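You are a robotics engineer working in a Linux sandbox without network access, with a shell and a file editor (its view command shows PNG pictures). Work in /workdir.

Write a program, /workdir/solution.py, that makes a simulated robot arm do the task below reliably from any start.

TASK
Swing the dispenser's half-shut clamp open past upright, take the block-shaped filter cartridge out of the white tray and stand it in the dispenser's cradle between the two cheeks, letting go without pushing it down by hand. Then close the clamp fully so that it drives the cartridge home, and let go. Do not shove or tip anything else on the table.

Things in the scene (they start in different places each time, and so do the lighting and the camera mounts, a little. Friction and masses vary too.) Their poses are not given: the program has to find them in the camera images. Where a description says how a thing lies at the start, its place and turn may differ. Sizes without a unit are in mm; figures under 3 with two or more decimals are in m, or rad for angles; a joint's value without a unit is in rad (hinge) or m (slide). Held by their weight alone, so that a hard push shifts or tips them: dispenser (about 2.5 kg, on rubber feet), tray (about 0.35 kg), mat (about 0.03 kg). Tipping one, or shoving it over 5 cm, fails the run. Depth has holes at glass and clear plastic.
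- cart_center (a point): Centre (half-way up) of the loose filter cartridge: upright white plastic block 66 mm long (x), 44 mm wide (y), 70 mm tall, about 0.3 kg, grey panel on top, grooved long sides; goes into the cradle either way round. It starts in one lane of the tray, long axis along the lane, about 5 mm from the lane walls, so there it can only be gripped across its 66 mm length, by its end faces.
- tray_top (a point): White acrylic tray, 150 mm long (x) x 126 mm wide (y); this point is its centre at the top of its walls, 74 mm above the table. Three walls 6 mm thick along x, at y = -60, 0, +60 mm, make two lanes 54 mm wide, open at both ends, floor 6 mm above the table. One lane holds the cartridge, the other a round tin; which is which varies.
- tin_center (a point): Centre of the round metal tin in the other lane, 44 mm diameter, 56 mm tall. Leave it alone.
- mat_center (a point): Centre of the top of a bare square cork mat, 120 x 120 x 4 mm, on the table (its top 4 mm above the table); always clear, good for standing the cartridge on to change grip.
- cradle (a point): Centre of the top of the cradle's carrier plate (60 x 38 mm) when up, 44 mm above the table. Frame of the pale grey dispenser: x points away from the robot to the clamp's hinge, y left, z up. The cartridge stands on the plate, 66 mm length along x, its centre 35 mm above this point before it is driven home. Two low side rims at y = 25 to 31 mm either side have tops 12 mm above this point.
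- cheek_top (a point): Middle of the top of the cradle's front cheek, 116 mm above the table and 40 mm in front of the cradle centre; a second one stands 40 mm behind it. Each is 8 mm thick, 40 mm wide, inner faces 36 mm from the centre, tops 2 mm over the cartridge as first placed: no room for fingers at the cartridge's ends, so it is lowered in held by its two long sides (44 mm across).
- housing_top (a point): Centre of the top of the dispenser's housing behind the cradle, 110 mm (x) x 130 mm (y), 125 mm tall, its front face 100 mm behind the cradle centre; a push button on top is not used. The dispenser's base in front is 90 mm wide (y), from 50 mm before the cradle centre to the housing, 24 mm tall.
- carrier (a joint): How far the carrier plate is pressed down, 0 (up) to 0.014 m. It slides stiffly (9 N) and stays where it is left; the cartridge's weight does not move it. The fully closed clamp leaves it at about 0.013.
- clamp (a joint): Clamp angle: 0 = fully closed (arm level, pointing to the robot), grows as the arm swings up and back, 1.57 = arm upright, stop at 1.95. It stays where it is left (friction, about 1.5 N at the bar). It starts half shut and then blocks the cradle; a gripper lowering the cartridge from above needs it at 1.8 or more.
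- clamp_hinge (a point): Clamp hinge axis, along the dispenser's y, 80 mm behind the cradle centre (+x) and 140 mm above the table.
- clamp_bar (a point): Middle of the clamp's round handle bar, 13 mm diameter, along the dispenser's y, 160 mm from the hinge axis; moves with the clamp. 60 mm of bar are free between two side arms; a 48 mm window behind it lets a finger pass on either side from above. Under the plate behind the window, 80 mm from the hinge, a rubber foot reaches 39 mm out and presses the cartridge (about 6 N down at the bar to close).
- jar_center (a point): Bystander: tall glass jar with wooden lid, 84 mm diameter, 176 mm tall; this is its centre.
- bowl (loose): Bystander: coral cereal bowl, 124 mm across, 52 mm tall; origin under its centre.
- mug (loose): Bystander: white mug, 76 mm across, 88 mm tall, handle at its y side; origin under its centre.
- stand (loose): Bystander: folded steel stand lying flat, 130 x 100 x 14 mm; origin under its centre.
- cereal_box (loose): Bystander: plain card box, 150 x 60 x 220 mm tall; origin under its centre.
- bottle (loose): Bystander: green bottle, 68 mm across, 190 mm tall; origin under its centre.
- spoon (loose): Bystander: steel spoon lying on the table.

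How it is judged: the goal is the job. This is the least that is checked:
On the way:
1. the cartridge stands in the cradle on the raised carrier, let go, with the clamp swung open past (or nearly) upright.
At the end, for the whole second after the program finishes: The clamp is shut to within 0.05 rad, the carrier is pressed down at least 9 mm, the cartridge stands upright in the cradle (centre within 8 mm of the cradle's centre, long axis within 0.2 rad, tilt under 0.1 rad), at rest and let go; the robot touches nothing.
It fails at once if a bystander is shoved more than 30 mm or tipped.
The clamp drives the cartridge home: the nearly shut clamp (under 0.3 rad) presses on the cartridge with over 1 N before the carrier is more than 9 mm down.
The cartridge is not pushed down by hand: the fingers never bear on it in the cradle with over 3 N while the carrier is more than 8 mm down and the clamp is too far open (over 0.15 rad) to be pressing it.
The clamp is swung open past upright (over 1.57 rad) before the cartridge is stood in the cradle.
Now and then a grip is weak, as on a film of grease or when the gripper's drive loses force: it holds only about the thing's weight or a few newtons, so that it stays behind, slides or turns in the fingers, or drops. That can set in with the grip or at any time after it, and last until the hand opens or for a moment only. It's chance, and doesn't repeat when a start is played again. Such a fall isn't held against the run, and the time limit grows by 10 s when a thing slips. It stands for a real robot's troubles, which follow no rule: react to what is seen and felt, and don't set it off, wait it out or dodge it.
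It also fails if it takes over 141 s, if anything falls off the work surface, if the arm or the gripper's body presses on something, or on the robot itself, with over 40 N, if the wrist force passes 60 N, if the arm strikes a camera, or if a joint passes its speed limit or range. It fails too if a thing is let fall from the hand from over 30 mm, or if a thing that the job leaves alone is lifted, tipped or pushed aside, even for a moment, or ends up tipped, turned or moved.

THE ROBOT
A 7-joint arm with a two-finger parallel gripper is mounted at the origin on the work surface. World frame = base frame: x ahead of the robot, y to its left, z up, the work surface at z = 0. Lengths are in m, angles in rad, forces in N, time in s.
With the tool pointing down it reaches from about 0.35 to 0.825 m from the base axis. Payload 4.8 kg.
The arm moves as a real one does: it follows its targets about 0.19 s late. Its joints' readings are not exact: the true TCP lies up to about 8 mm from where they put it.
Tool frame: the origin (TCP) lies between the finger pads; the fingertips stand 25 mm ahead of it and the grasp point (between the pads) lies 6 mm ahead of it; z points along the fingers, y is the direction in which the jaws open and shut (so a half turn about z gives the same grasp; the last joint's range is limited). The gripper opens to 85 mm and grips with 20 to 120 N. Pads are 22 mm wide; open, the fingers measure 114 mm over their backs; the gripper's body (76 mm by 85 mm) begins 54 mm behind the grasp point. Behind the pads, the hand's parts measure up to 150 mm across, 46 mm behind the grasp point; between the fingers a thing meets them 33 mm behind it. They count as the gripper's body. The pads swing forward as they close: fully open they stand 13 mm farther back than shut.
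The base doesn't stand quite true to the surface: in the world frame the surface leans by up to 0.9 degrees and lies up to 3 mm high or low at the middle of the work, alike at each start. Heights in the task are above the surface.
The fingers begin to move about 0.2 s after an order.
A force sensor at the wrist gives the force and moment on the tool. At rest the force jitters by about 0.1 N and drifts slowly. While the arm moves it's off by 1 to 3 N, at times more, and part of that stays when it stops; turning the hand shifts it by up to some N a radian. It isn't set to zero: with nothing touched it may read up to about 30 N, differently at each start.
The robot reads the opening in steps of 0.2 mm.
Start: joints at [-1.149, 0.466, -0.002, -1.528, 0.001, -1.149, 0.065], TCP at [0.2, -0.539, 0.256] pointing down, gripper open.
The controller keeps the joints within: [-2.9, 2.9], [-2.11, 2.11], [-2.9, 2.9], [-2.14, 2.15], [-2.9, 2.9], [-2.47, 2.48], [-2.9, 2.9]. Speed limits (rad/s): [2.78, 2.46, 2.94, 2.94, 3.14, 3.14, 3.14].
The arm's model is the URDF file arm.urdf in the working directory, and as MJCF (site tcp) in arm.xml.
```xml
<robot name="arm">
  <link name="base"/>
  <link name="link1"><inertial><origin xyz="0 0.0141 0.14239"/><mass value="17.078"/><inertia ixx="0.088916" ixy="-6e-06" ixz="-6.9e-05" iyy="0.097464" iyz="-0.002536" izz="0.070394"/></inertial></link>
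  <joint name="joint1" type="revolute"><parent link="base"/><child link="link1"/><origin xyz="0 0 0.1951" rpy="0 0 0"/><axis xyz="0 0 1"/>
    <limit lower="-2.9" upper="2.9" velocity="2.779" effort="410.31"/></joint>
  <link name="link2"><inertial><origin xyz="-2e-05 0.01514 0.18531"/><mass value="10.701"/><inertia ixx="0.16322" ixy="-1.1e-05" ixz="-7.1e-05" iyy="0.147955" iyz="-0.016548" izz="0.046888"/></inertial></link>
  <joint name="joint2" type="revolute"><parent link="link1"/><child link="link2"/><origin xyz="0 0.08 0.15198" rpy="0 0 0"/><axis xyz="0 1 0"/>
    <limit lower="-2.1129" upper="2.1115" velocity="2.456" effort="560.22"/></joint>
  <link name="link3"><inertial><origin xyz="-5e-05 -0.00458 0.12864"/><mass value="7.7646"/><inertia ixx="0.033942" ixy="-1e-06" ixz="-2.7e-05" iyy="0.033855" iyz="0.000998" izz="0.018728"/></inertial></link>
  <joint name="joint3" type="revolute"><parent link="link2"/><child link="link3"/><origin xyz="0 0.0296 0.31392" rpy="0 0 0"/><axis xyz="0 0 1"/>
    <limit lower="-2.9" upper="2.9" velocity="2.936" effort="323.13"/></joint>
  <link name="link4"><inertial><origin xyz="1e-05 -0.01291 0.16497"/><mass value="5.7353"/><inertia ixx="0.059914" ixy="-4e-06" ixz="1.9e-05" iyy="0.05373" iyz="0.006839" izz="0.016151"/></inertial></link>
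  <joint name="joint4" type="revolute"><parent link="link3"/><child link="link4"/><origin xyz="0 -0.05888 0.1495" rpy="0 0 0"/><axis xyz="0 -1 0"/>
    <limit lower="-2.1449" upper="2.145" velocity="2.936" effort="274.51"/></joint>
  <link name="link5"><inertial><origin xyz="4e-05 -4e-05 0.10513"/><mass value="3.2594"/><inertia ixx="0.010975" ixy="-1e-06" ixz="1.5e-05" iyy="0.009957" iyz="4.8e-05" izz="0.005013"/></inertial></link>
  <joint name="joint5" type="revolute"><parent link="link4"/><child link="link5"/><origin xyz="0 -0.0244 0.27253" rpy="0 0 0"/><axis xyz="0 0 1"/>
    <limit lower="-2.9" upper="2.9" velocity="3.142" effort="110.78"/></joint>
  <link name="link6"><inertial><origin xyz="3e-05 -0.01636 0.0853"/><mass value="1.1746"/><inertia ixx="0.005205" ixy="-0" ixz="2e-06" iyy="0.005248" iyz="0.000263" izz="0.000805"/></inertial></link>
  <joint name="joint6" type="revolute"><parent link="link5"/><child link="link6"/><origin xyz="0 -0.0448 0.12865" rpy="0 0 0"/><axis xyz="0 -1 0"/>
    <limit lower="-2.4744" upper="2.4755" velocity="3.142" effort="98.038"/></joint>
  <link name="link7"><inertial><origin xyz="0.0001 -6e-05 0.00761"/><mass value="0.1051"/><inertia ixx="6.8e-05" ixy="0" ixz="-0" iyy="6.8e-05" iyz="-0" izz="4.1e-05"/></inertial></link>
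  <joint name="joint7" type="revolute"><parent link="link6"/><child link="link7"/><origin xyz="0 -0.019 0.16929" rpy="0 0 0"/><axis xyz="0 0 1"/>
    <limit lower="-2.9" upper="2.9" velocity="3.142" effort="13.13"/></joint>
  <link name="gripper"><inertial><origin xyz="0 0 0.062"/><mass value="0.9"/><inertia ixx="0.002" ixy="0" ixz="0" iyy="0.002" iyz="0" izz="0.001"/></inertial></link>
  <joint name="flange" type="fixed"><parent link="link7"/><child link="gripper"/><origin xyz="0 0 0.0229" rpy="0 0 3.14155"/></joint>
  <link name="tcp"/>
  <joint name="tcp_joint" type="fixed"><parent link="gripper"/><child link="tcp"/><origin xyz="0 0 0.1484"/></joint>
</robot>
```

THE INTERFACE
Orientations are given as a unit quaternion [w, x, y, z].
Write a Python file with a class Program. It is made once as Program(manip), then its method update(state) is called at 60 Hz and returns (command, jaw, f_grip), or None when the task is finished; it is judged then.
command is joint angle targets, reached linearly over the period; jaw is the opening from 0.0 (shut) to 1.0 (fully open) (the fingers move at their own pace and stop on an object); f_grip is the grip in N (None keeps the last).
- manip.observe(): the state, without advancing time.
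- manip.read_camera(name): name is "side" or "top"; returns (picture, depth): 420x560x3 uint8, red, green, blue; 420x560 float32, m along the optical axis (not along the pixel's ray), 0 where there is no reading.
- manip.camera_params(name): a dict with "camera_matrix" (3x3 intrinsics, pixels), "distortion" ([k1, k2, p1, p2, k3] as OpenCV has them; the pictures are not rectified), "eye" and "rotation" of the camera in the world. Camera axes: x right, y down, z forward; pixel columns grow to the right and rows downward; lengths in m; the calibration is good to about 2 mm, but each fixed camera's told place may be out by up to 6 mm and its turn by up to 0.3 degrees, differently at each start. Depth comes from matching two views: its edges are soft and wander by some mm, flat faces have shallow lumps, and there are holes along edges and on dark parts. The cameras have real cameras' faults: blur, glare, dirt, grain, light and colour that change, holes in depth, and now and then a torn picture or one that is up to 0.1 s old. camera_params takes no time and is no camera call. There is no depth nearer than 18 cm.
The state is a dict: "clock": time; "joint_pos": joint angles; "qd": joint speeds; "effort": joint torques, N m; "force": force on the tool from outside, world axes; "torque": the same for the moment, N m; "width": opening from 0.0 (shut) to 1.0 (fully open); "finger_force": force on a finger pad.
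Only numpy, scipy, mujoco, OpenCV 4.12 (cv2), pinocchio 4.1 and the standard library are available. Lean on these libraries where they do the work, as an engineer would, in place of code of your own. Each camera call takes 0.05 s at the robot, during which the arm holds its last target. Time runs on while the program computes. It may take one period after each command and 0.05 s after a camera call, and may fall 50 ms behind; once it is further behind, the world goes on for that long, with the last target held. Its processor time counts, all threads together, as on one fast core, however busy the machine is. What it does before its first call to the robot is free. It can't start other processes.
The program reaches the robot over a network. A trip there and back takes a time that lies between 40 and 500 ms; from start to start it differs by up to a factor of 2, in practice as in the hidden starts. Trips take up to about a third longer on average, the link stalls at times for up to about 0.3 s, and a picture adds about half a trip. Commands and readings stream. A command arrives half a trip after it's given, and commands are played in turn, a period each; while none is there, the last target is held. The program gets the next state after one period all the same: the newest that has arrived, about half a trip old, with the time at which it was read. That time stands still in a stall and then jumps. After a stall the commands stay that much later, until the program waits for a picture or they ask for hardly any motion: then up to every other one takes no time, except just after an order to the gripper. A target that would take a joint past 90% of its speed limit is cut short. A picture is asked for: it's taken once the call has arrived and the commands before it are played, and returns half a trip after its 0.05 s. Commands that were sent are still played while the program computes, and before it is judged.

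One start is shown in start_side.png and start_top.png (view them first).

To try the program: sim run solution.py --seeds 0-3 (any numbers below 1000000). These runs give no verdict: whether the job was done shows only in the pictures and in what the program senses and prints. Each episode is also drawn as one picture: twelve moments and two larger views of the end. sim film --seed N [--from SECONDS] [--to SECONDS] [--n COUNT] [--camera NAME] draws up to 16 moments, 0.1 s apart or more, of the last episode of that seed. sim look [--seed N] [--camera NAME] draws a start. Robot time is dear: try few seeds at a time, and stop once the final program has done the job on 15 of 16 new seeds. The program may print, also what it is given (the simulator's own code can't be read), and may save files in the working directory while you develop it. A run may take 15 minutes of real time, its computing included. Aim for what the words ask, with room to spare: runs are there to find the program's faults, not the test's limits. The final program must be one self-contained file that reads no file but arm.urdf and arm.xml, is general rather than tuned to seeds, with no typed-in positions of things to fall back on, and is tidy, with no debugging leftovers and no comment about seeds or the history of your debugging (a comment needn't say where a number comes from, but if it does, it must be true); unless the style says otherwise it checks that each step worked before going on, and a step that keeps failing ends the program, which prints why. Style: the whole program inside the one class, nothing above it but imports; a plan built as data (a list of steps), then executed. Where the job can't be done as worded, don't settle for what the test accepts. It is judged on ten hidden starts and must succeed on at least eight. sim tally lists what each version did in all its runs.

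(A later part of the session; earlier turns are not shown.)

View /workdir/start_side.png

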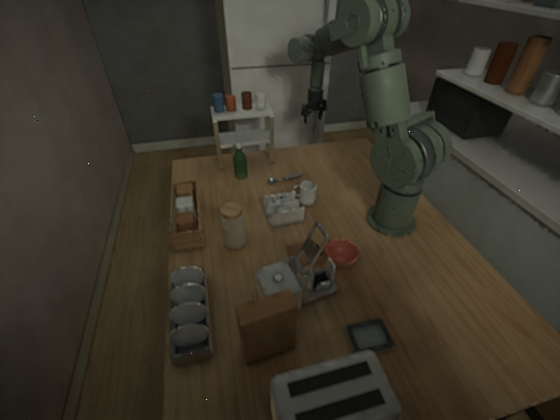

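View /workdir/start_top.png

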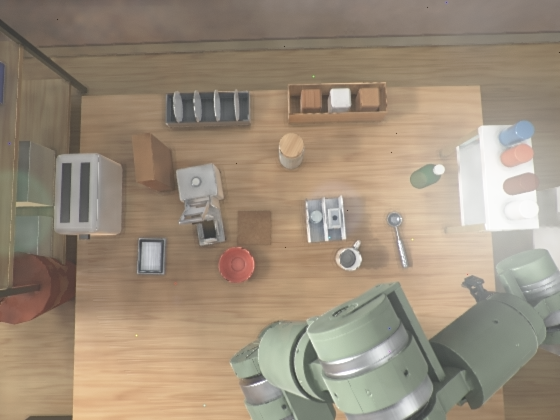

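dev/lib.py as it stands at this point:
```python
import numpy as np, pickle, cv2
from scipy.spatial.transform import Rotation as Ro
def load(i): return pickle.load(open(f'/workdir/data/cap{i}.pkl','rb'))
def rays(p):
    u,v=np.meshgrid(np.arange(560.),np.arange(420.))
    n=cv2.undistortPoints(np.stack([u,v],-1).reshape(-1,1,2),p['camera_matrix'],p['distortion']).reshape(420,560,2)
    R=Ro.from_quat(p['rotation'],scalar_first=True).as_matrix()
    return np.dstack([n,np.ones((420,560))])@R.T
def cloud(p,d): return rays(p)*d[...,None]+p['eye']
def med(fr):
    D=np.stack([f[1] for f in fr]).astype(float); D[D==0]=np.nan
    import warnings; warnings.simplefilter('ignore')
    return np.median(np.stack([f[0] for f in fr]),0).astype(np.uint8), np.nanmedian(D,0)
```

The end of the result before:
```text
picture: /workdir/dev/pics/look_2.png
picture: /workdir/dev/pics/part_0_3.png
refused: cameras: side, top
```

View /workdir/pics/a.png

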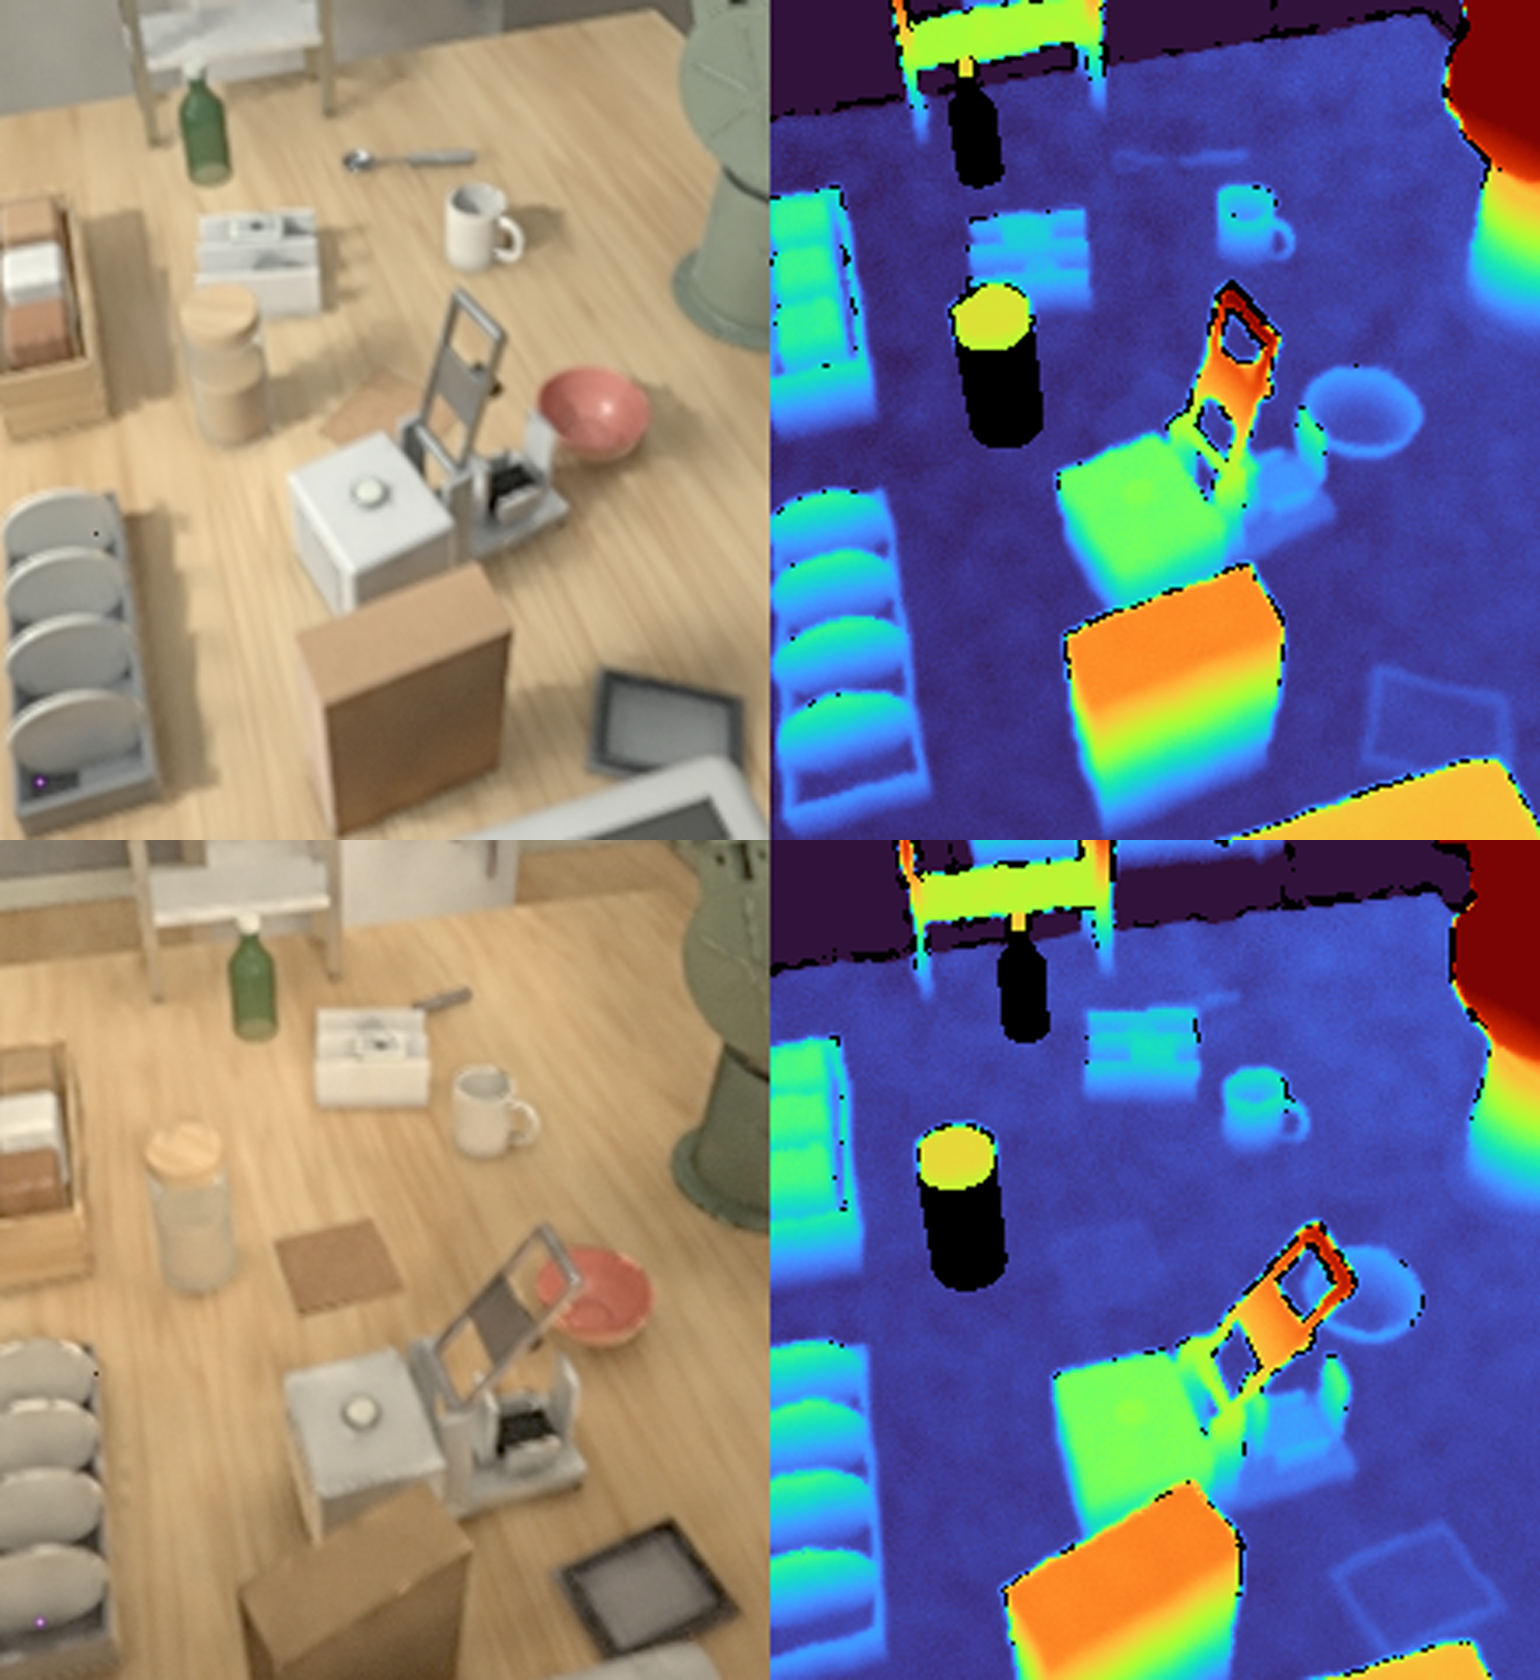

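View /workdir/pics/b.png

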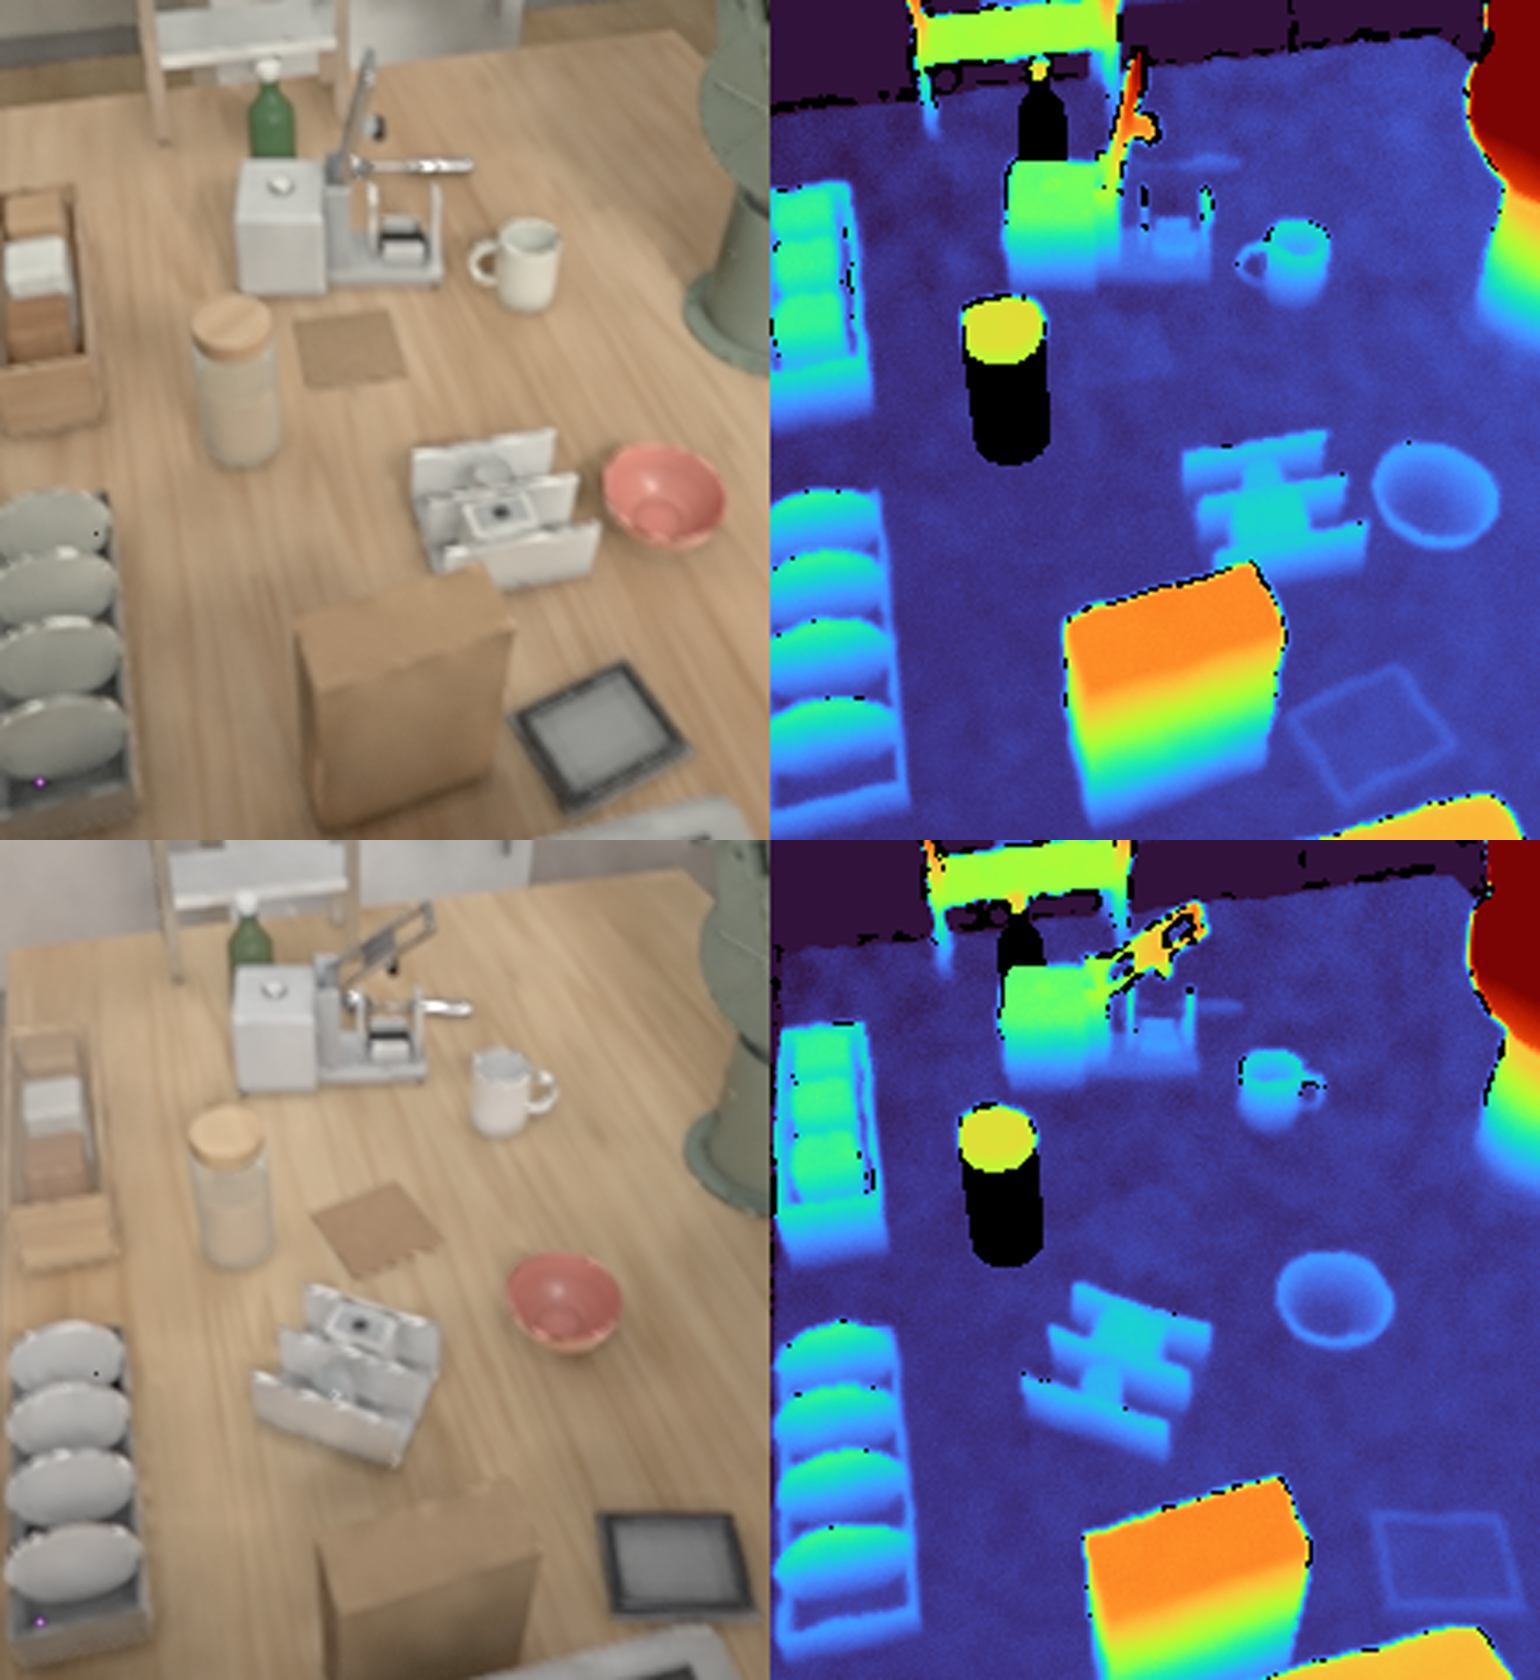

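```bash
cd /workdir/dev; cat > v3.py <<'E'
from lib import *
np.set_printoptions(precision=4,suppress=True)
ims=[]
for i in range(8):
    d=load(i); row=[]
    for cam in('top','side'):
        c,z=med(d[cam]); P=cloud(d[cam+'_p'],z)
        m=(P[...,0]>.2)&(P[...,0]<.85)&(abs(P[...,1])<.55)&(abs(P[...,2])<.03)
        A=np.dstack([P[...,0]-.55,P[...,1],np.ones_like(z)])
        for t in(.015,.008,.005,.004):
            k=np.linalg.lstsq(A[m],P[m][:,2],rcond=None)[0]; r=P[...,2]-A@k
            m=(P[...,0]>.2)&(P[...,0]<.85)&(abs(P[...,1])<.55)&(abs(r)<t)
        df=(d[cam][0][1]-d[cam][3][1])[m]; df=df[abs(df)<.05]
        print(i,cam,k,'res',r[m].std().round(4),'frame',(df.std()/1.41).round(4), [round(float(np.median((f[1]-z)[m])),4) for f in d[cam]])
        row.append(cv2.applyColorMap(np.clip(np.nan_to_num(r)/.008*128+128,0,255).astype(np.uint8),cv2.COLORMAP_TURBO))
    row.append(d['top'][0][0][...,::-1])
    ims.append(np.hstack(row))
cv2.imwrite('/workdir/pics/a.png',np.vstack([ims[k] for k in (0,5,6)]))
E
python v3.py
```

View /workdir/pics/a.png

```text
0 top [-0.01    0.0028  0.0015] res 0.002 frame 0.0044 [0.0, 0.0, 0.0, 0.0, 0.0]
0 side [-0.0146  0.0033 -0.0032] res 0.0016 frame 0.0025 [0.0, 0.0, 0.0, 0.0, 0.0]
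1 top [-0.0114  0.0075  0.0007] res 0.002 frame 0.0044 [0.0, 0.0, 0.0, 0.0, 0.0]
1 side [-0.0134  0.0013 -0.0042] res 0.0017 frame 0.0027 [0.0, 0.0, 0.0, 0.0, 0.0]
2 top [-0.0067  0.0021  0.0004] res 0.002 frame 0.0045 [0.0, 0.0, 0.0, 0.0, 0.0]
2 side [-0.0058  0.0037 -0.0044] res 0.0017 frame 0.0027 [0.0, 0.0, 0.0, 0.0, 0.0]
3 top [-0.0106 -0.0019  0.0069] res 0.002 frame 0.0045 [0.0, 0.0, 0.0, 0.0, 0.0]
3 side [-0.0092 -0.0039  0.0012] res 0.0017 frame 0.0027 [0.0, 0.0, 0.0, 0.0, 0.0]
4 top [-0.0124  0.0014  0.0003] res 0.002 frame 0.0045 [0.0, 0.0, 0.0, 0.0, 0.0]
4 side [-0.0126  0.0042 -0.0062] res 0.0016 frame 0.0026 [0.0, 0.0, 0.0, 0.0, 0.0]
5 top [-0.0109  0.0027 -0.0011] res 0.002 frame 0.0045 [0.0, 0.0, 0.0, 0.0, 0.0]
5 side [-0.009   0.0043 -0.0008] res 0.0016 frame 0.0027 [0.0, 0.0, 0.0, 0.0, 0.0]
6 top [-0.0089 -0.0023 -0.001 ] res 0.002 frame 0.0045 [0.0, 0.0, 0.0, 0.0, 0.0]
6 side [-0.0056  0.0014 -0.0028] res 0.0016 frame 0.0025 [0.0, 0.0, 0.0, 0.0, 0.0]
7 top [-0.0068  0.0011 -0.0043] res 0.002 frame 0.0044 [0.0, 0.0, 0.0, 0.0, 0.0]
7 side [-0.0102  0.0015  0.0005] res 0.0016 frame 0.0026 [0.0, 0.0, 0.0, 0.0, 0.0]
```

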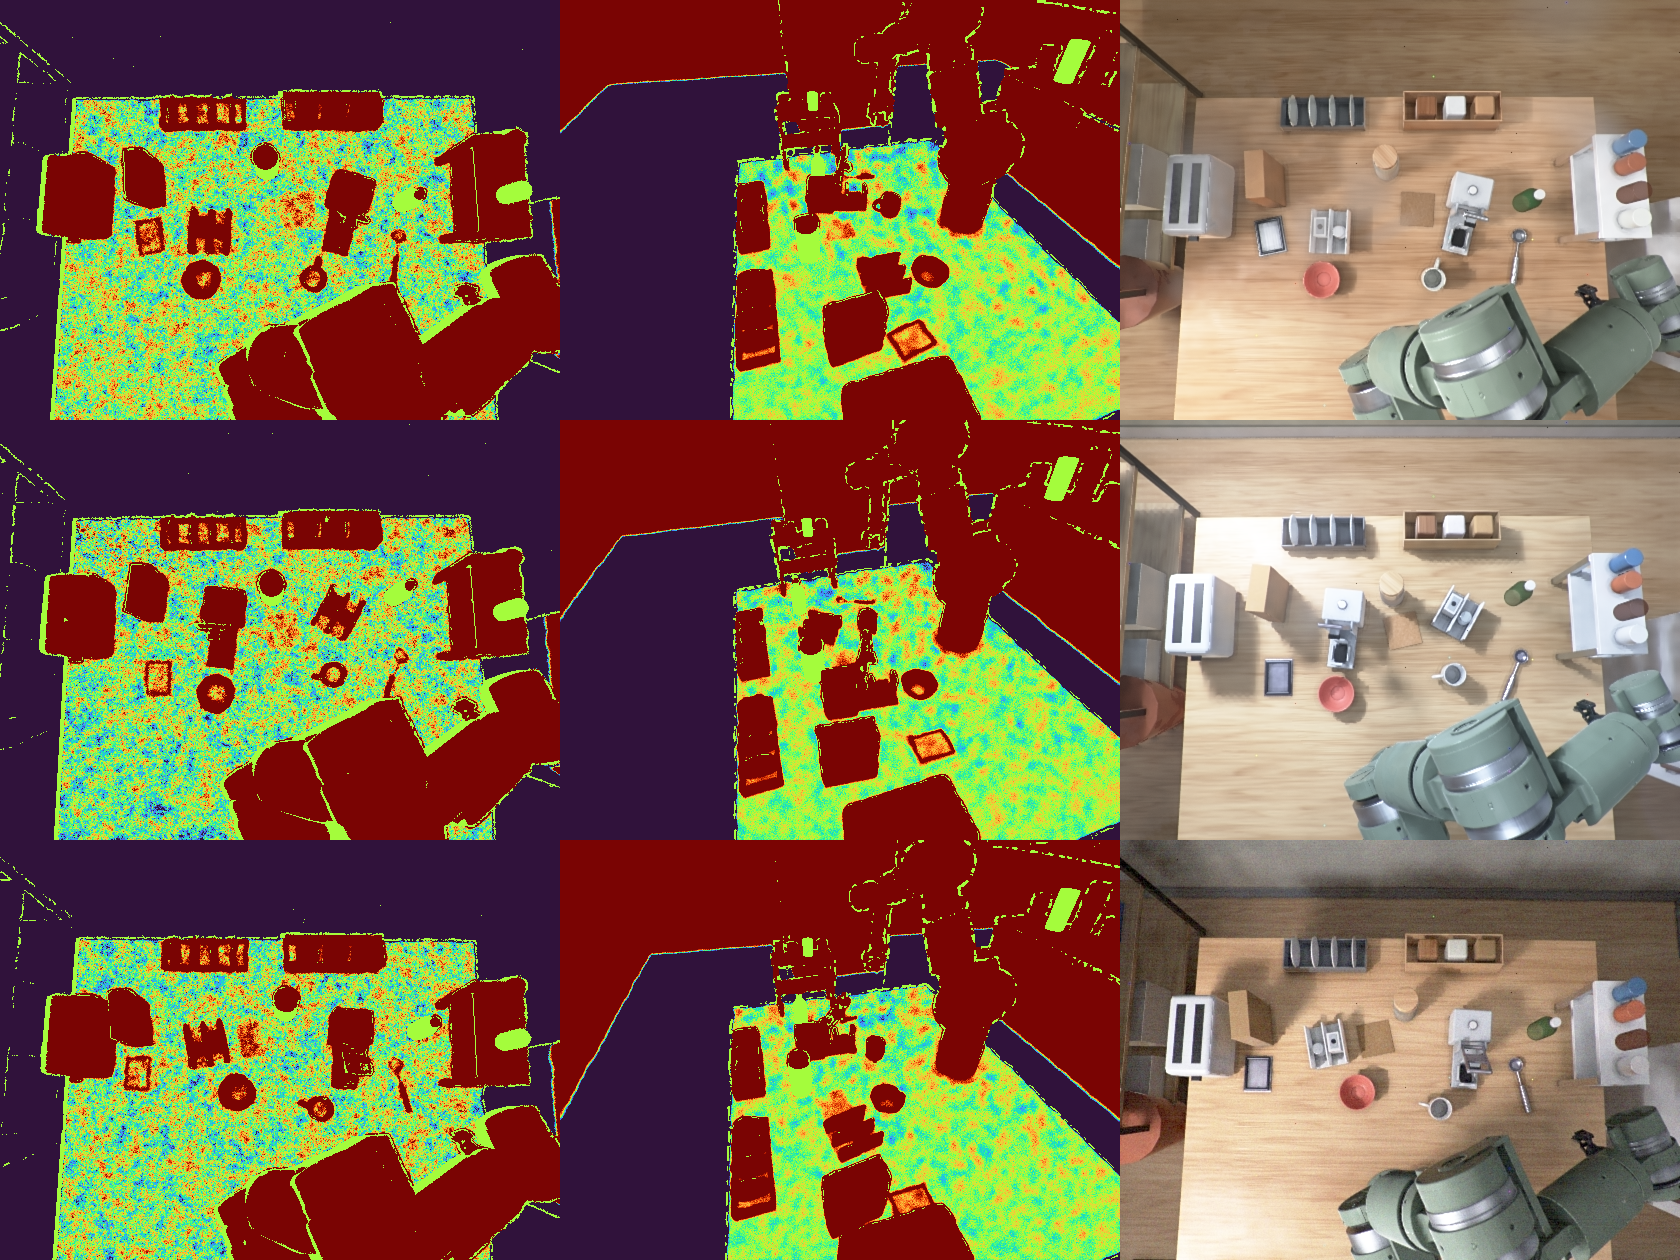

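```bash
cd /workdir/dev; cat > per.py <<'E'
from lib import *
from scipy.optimize import least_squares
from scipy import ndimage
import time
np.set_printoptions(precision=4,suppress=True,linewidth=150)
def level(P):
    w=(P[...,0]>.2)&(P[...,0]<.85)&(abs(P[...,1])<.55)
    Q=P[w][::5]; A=np.c_[Q[:,:2],np.ones(len(Q))]; k=np.zeros(3)
    for t in(.025,.012,.008,.006,.006):
        m=abs(Q[:,2]-A@k)<t; k=np.linalg.lstsq(A[m],Q[m,2],rcond=None)[0]
    return k
def frame(k):
    n=np.array([-k[0],-k[1],1]);n/=np.linalg.norm(n)
    R=Ro.align_vectors([n],[[0,0,1]])[0].as_matrix()
    return R,np.array([0,0,k[2]])
def tab(d,cam,n=3):
    D=np.stack([f[1] for f in d[cam][:n]]).astype(float); D[D==0]=np.nan
    c,z=med(d[cam][:n]); D[abs(D-z)>.015]=np.nan; z=np.nanmean(D,0)
    P=cloud(d[cam+'_p'],z); R,t=frame(level(P))
    return c,(P-t)@R,(d[cam+'_p']['eye']-t)@R,rays(d[cam+'_p'])@R,z
def loc(P,p):
    c,s=np.cos(p[2]),np.sin(p[2]); x=P[...,0]-p[0]; y=P[...,1]-p[1]
    return np.stack([c*x+s*y,-s*x+c*y,P[...,2]],-1)
def B(*r): return np.array(r,float).reshape(-1,3,2)/1000
DISP=B([100,210,-65,65,0,125],[-50,100,-45,45,0,24],[-44,-36,-20,20,0,116],[36,44,-20,20,0,116],[-30,30,-19,19,0,44])
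TRAY=B([-75,75,-63,-57,0,74],[-75,75,-3,3,0,74],[-75,75,57,63,0,74],[-75,75,-63,63,0,6])
def sdf(Q,bx):
    q=abs(Q[:,None]-bx.mean(2))-(bx[...,1]-bx[...,0])/2
    return (np.linalg.norm(np.maximum(q,0),axis=2)+np.minimum(q.max(2),0)).min(1)
if __name__=='__main__':
  acc=[];ims=[]
  for i in range(8):
    d=load(i); c,P,eye,ry,z=tab(d,'top')
    m=(abs(P[...,2]-.125)<.012)&(P[...,0]>.3)&(P[...,0]<.9)&(abs(P[...,1])<.6)
    m=ndimage.binary_opening(m,np.ones((5,5)))
    L,n=ndimage.label(m); k=np.argmax(np.bincount(L.ravel())[1:])+1
    r=cv2.minAreaRect(P[L==k][:,:2].astype(np.float32)); yaw=(np.radians(r[2])+np.pi/4)%(np.pi/2)-np.pi/4
    p0=np.r_[np.array(r[0])-.155*np.array([np.cos(yaw),np.sin(yaw)]),yaw]
    out=[]
    for cam in('top','side'):
        c,P,eye,ry,z=tab(d,cam); Q=P[P[...,2]>.012]; Q=Q[sdf(loc(Q,p0),DISP)<.02]
        f=least_squares(lambda p:sdf(loc(Q,p),DISP),p0,loss='cauchy',f_scale=.002); out.append(f.x)
        Q=loc(P,f.x); ok=(abs(Q[...,1])<.1)&(Q[...,0]>-.1)&(Q[...,0]<.24)&(Q[...,2]>.008)&(Q[...,2]<.33)
        acc.append(np.c_[Q[ok],c[ok]])
        if cam=='top':
            row=[]
            for h in(.125,.044):
                X,Y=np.meshgrid(np.arange(-.1,.24,.0005),np.arange(.1,-.1,-.0005)); cs,sn=np.cos(f.x[2]),np.sin(f.x[2])
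                W=np.stack([f.x[0]+cs*X-sn*Y,f.x[1]+sn*X+cs*Y,X*0+h],-1)
                R,t=frame(level(cloud(d['top_p'],z))); W=W@R.T+t; pp=d['top_p']; Rc=Ro.from_quat(pp['rotation'],scalar_first=True).as_matrix()
                uv=cv2.projectPoints(((W-pp['eye'])@Rc).reshape(-1,3),np.zeros(3),np.zeros(3),pp['camera_matrix'],pp['distortion'])[0].reshape(*X.shape,2).astype(np.float32)
                im=cv2.remap(c[...,::-1].copy(),uv[...,0],uv[...,1],cv2.INTER_CUBIC)
                b=DISP[0] if h>.1 else DISP[4]
                cv2.rectangle(im,(int((b[0,0]+.1)*2000),int((.1-b[1,0])*2000)),(int((b[0,1]+.1)*2000),int((.1-b[1,1])*2000)),(0,0,255),1)
                row.append(im)
            ims.append(np.hstack([row[1][:,:340],row[0][:,340:]]))
    print(i,r[1],p0,out[0],out[1]-out[0])
  cv2.imwrite('/workdir/pics/a.png',np.vstack([np.hstack(ims[k:k+2]) for k in(0,2,4,6)]))
  A=np.vstack(acc); im=np.zeros((1100,1800,3),np.uint8)
  for q in A:
    col=cv2.applyColorMap(np.uint8([[min(255,abs(q[1])*3500)]]),cv2.COLORMAP_TURBO)[0,0]
    im[int(1050-q[2]*3000),int(300+q[0]*3000)]=col
    if q[0]<.098: im[int(1050-q[2]*3000),int(1400+q[1]*3000)]=cv2.applyColorMap(np.uint8([[(q[0]+.1)*1250]]),cv2.COLORMAP_TURBO)[0,0]
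  for x in range(0,1800,60): im[::6,x]=90
  for y in range(1050,0,-60): im[y,::6]=90
  cv2.imwrite('/workdir/pics/b.png',im)
E
python per.py
```

View /workdir/pics/a.png

View /workdir/pics/b.png

```text
0 (0.12660424411296844, 0.1071179062128067) [ 0.4201 -0.2111 -0.2627] [ 0.4209 -0.2177 -0.2297] [-0.0104 -0.0006  0.0083]
1 (0.10944917052984238, 0.12432027608156204) [0.4281 0.2242 0.2324] [0.4292 0.2279 0.2231] [ 0.0037 -0.0132  0.0014]
2 (0.12321055680513382, 0.11200884729623795) [ 0.4277 -0.3125 -0.187 ] [ 0.428  -0.3116 -0.2079] [0.0013 0.0036 0.0229]
3 (0.10391928255558014, 0.12561434507369995) [0.4348 0.2994 0.0361] [0.4352 0.3012 0.0348] [-0.0007  0.0036  0.0086]
4 (0.12279585748910904, 0.11285947263240814) [ 0.4705 -0.1517 -0.196 ] [ 0.4705 -0.1511 -0.2106] [ 0.0054 -0.0033  0.022 ]
5 (0.12541168928146362, 0.10896840691566467) [ 0.4286  0.1969 -0.1366] [ 0.4304  0.1954 -0.1214] [-0.0017 -0.0027  0.0232]
6 (0.12432848662137985, 0.10711580514907837) [ 0.437  -0.2552 -0.0038] [ 0.44   -0.2491 -0.0574] [-0.002   0.0022  0.0087]
7 (0.12831616401672363, 0.1080283522605896) [ 0.4973  0.1667 -0.0452] [ 0.5031  0.1804 -0.1423] [-0.0005  0.0016  0.0178]
```

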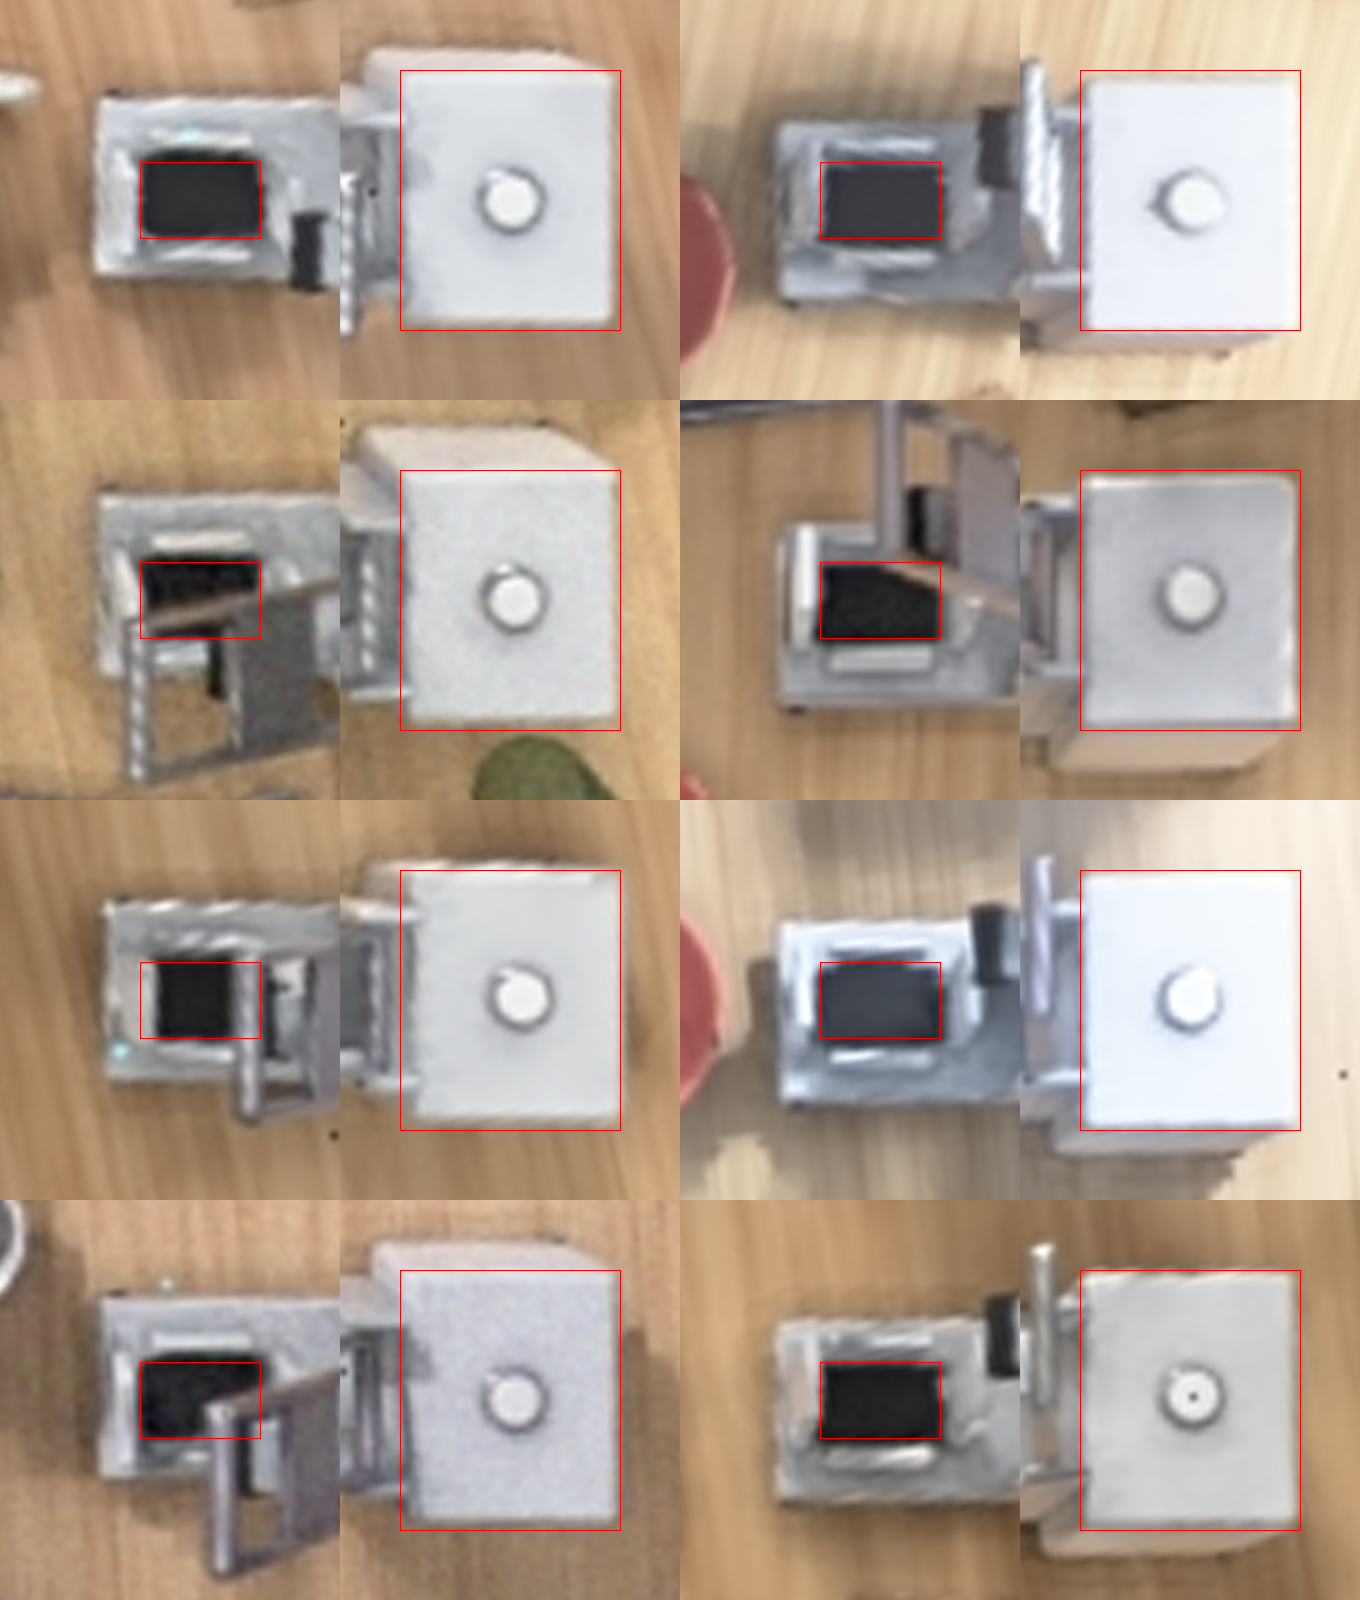

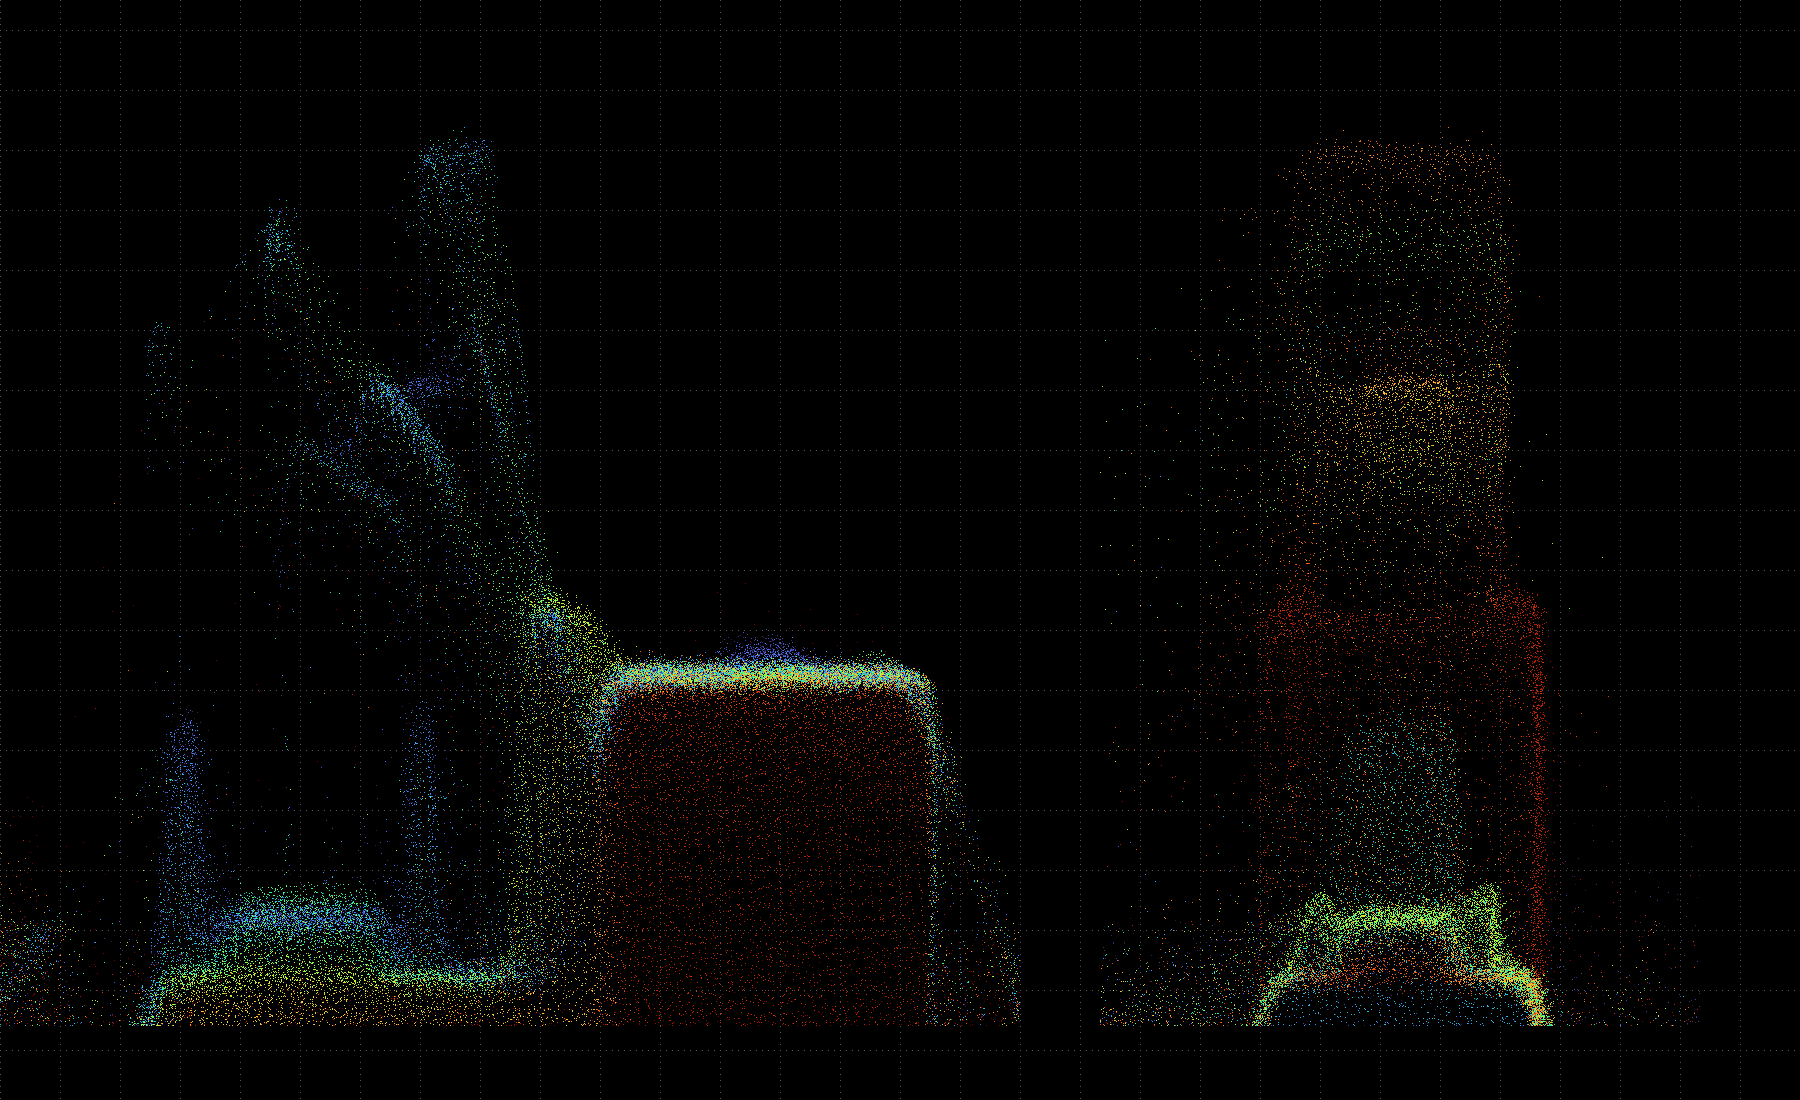

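```bash
cd /workdir/dev; cat > exp1.py <<'E'
import numpy as np, pickle, mujoco
from scipy.spatial.transform import Rotation as Ro
class Program:
    def __init__(s, m):
        s.m=m; s.mod=mujoco.MjModel.from_xml_path('/workdir/arm.xml'); s.dat=mujoco.MjData(s.mod)
        s.g=None; s.log=[]; s.jaw=1.; s.grip=20; s.tag=''; s.pics={}
    def fk(s,q):
        s.dat.qpos[:]=q; mujoco.mj_kinematics(s.mod,s.dat); mujoco.mj_comPos(s.mod,s.dat)
        return s.dat.site_xpos[0].copy(), s.dat.site_xmat[0].reshape(3,3).copy()
    def ik(s,p,yaw):
        R=Ro.from_euler('xz',[np.pi,yaw]).as_matrix(); q=s.q.copy(); J=np.zeros((6,7)); fr=[0,1,3,4,5,6]
        for _ in range(10):
            a,b=s.fk(q); e=np.r_[p-a,Ro.from_matrix(R@b.T).as_rotvec()]
            if abs(e).max()<1e-6: break
            mujoco.mj_jacSite(s.mod,s.dat,J[:3],J[3:],0); q[fr]+=np.linalg.solve(J[:,fr],e)
        return q
    def move(s,p,yaw,T):
        p0,y0=s.p.copy(),s.yaw; n=int(T*60)
        for i in range(1,n+1):
            u=i/n; u=u**3*(10-15*u+6*u*u); s.p=p0+(p-p0)*u; s.yaw=y0+(yaw-y0)*u; s.q=s.ik(s.p,s.yaw); yield
    def wait(s,T):
        for _ in range(int(T*60)): yield
    def snap(s,k):
        s.pics[k]={c:[s.m.read_camera(c) for _ in range(2)] for c in('top','side')}
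        for c in('top','side'): s.pics[k][c+'_p']=s.m.camera_params(c)
        s.pics[k]['q']=s.q.copy()
    def probe(s,d,v,L,thr=2.5):
        yield from s.wait(.8); f0=s.st['force'].copy(); p0=s.p.copy()
        while np.linalg.norm(s.p-p0)<L and -(s.st['force']-f0)@d<thr:
            s.p=s.p+d*v/60; s.q=s.ik(s.p,s.yaw); yield
        print(s.tag,'contact',s.L(s.fk(s.st['joint_pos'])[0]))
        yield from s.wait(1)
    def jawprobe(s,v=.01):
        yield from s.wait(.8); f0=s.st['force'].copy()
        while s.jaw>0 and np.linalg.norm(s.st['force']-f0)<1. and s.st['finger_force']<5:
            s.jaw=max(0,s.jaw-v/.085/60); yield
        print(s.tag,s.st['width']*85,s.st['force']-f0)
        yield from s.wait(1)
    def run(s):
        s.q=s.st['joint_pos'].copy(); s.p,R=s.fk(s.q); s.yaw=np.arctan2(R[1,0],R[0,0]); print(s.p,R,s.yaw)
        c=np.array([.4352+.0,.303,.0]); c[2]=-.0098*(c[0]-.55)+.002*c[1]; c[0]+=0; a=.036
        Rd=Ro.from_euler('yz',[.0098,a]).as_matrix()
        W=lambda x,y,z:c+Rd@np.array([x,y,z])/1000
        s.L=lambda p:np.round((p-c)@Rd*1000,1)
        Y=a+np.pi*np.round((s.yaw+1.2-a)/np.pi)
        s.tag='go'
        yield from s.move(np.array([.35,-.4,.42]),s.yaw+.3,1.5)
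        yield from s.move(np.array([.5,0,.42]),Y,1.8)
        yield from s.wait(.7); s.snap('open')
        s.jaw=0
        yield from s.move(W(170,30,400),Y,1.5)
        yield from s.move(W(170,30,170),Y,1.5)
        yield from s.wait(.7); s.snap('shut')
        s.tag='z'; yield from s.probe(np.array([0,0,-1.]),.005,.035)
        s.tag='go'; yield from s.move(W(170,30,180),Y,.7)
        yield from s.move(W(170,-100,180),Y,1.)
        yield from s.move(W(170,-100,140),Y,.7)
        s.tag='y'; yield from s.probe(Rd[:,1],.008,.04)
        s.tag='go'; yield from s.move(W(170,-100,140),Y,.7)
        yield from s.move(W(170,-100,380),Y,1.2)
        s.jaw=.55; th=.85
        bx,bz=80-160*np.cos(th),140+160*np.sin(th); Y+=np.pi/2*np.sign(s.q[6])
        yield from s.move(W(bx,0,380),Y,1.8)
        yield from s.move(W(bx,0,bz+3),Y,1.2)
        yield from s.wait(.7); s.snap('bar')
        s.tag='jaw'; yield from s.jawprobe()
        s.tag='shut'; s.jaw=0; yield from s.wait(1.5)
        s.snap('pinch')
        pickle.dump((s.log,s.pics),open('/workdir/data/exp1.pkl','wb'))
    def update(s, st):
        s.st=st
        if s.g is None: s.g=s.run()
        try: next(s.g)
        except StopIteration: return None
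        s.log.append(dict(st,tag=s.tag,cmd=s.p.copy(),p=s.fk(st['joint_pos'])[0],jaw=s.jaw))
        return s.q,s.jaw,s.grip
E
cat > th.py <<'E'
from per import *
for i in range(8):
  d=load(i)
  if i==3:
    for cam in('top','side'):
        c,P,*_=tab(d,cam); Q=loc(P,[.4352,.302,.036]).reshape(-1,3); r=np.hypot(Q[:,0]-.08,Q[:,2]-.14)
        m=(abs(Q[:,1])<.04)&(r>.15)&(r<.175)&(Q[:,2]>.16)&(Q[:,0]<.1); print(np.percentile(np.arctan2(Q[m,2]-.14,.08-Q[m,0]),[10,50,90]))
E
python th.py
```

```text
[0.9402 0.9676 0.98  ]
[0.8753 0.9574 0.9795]
```

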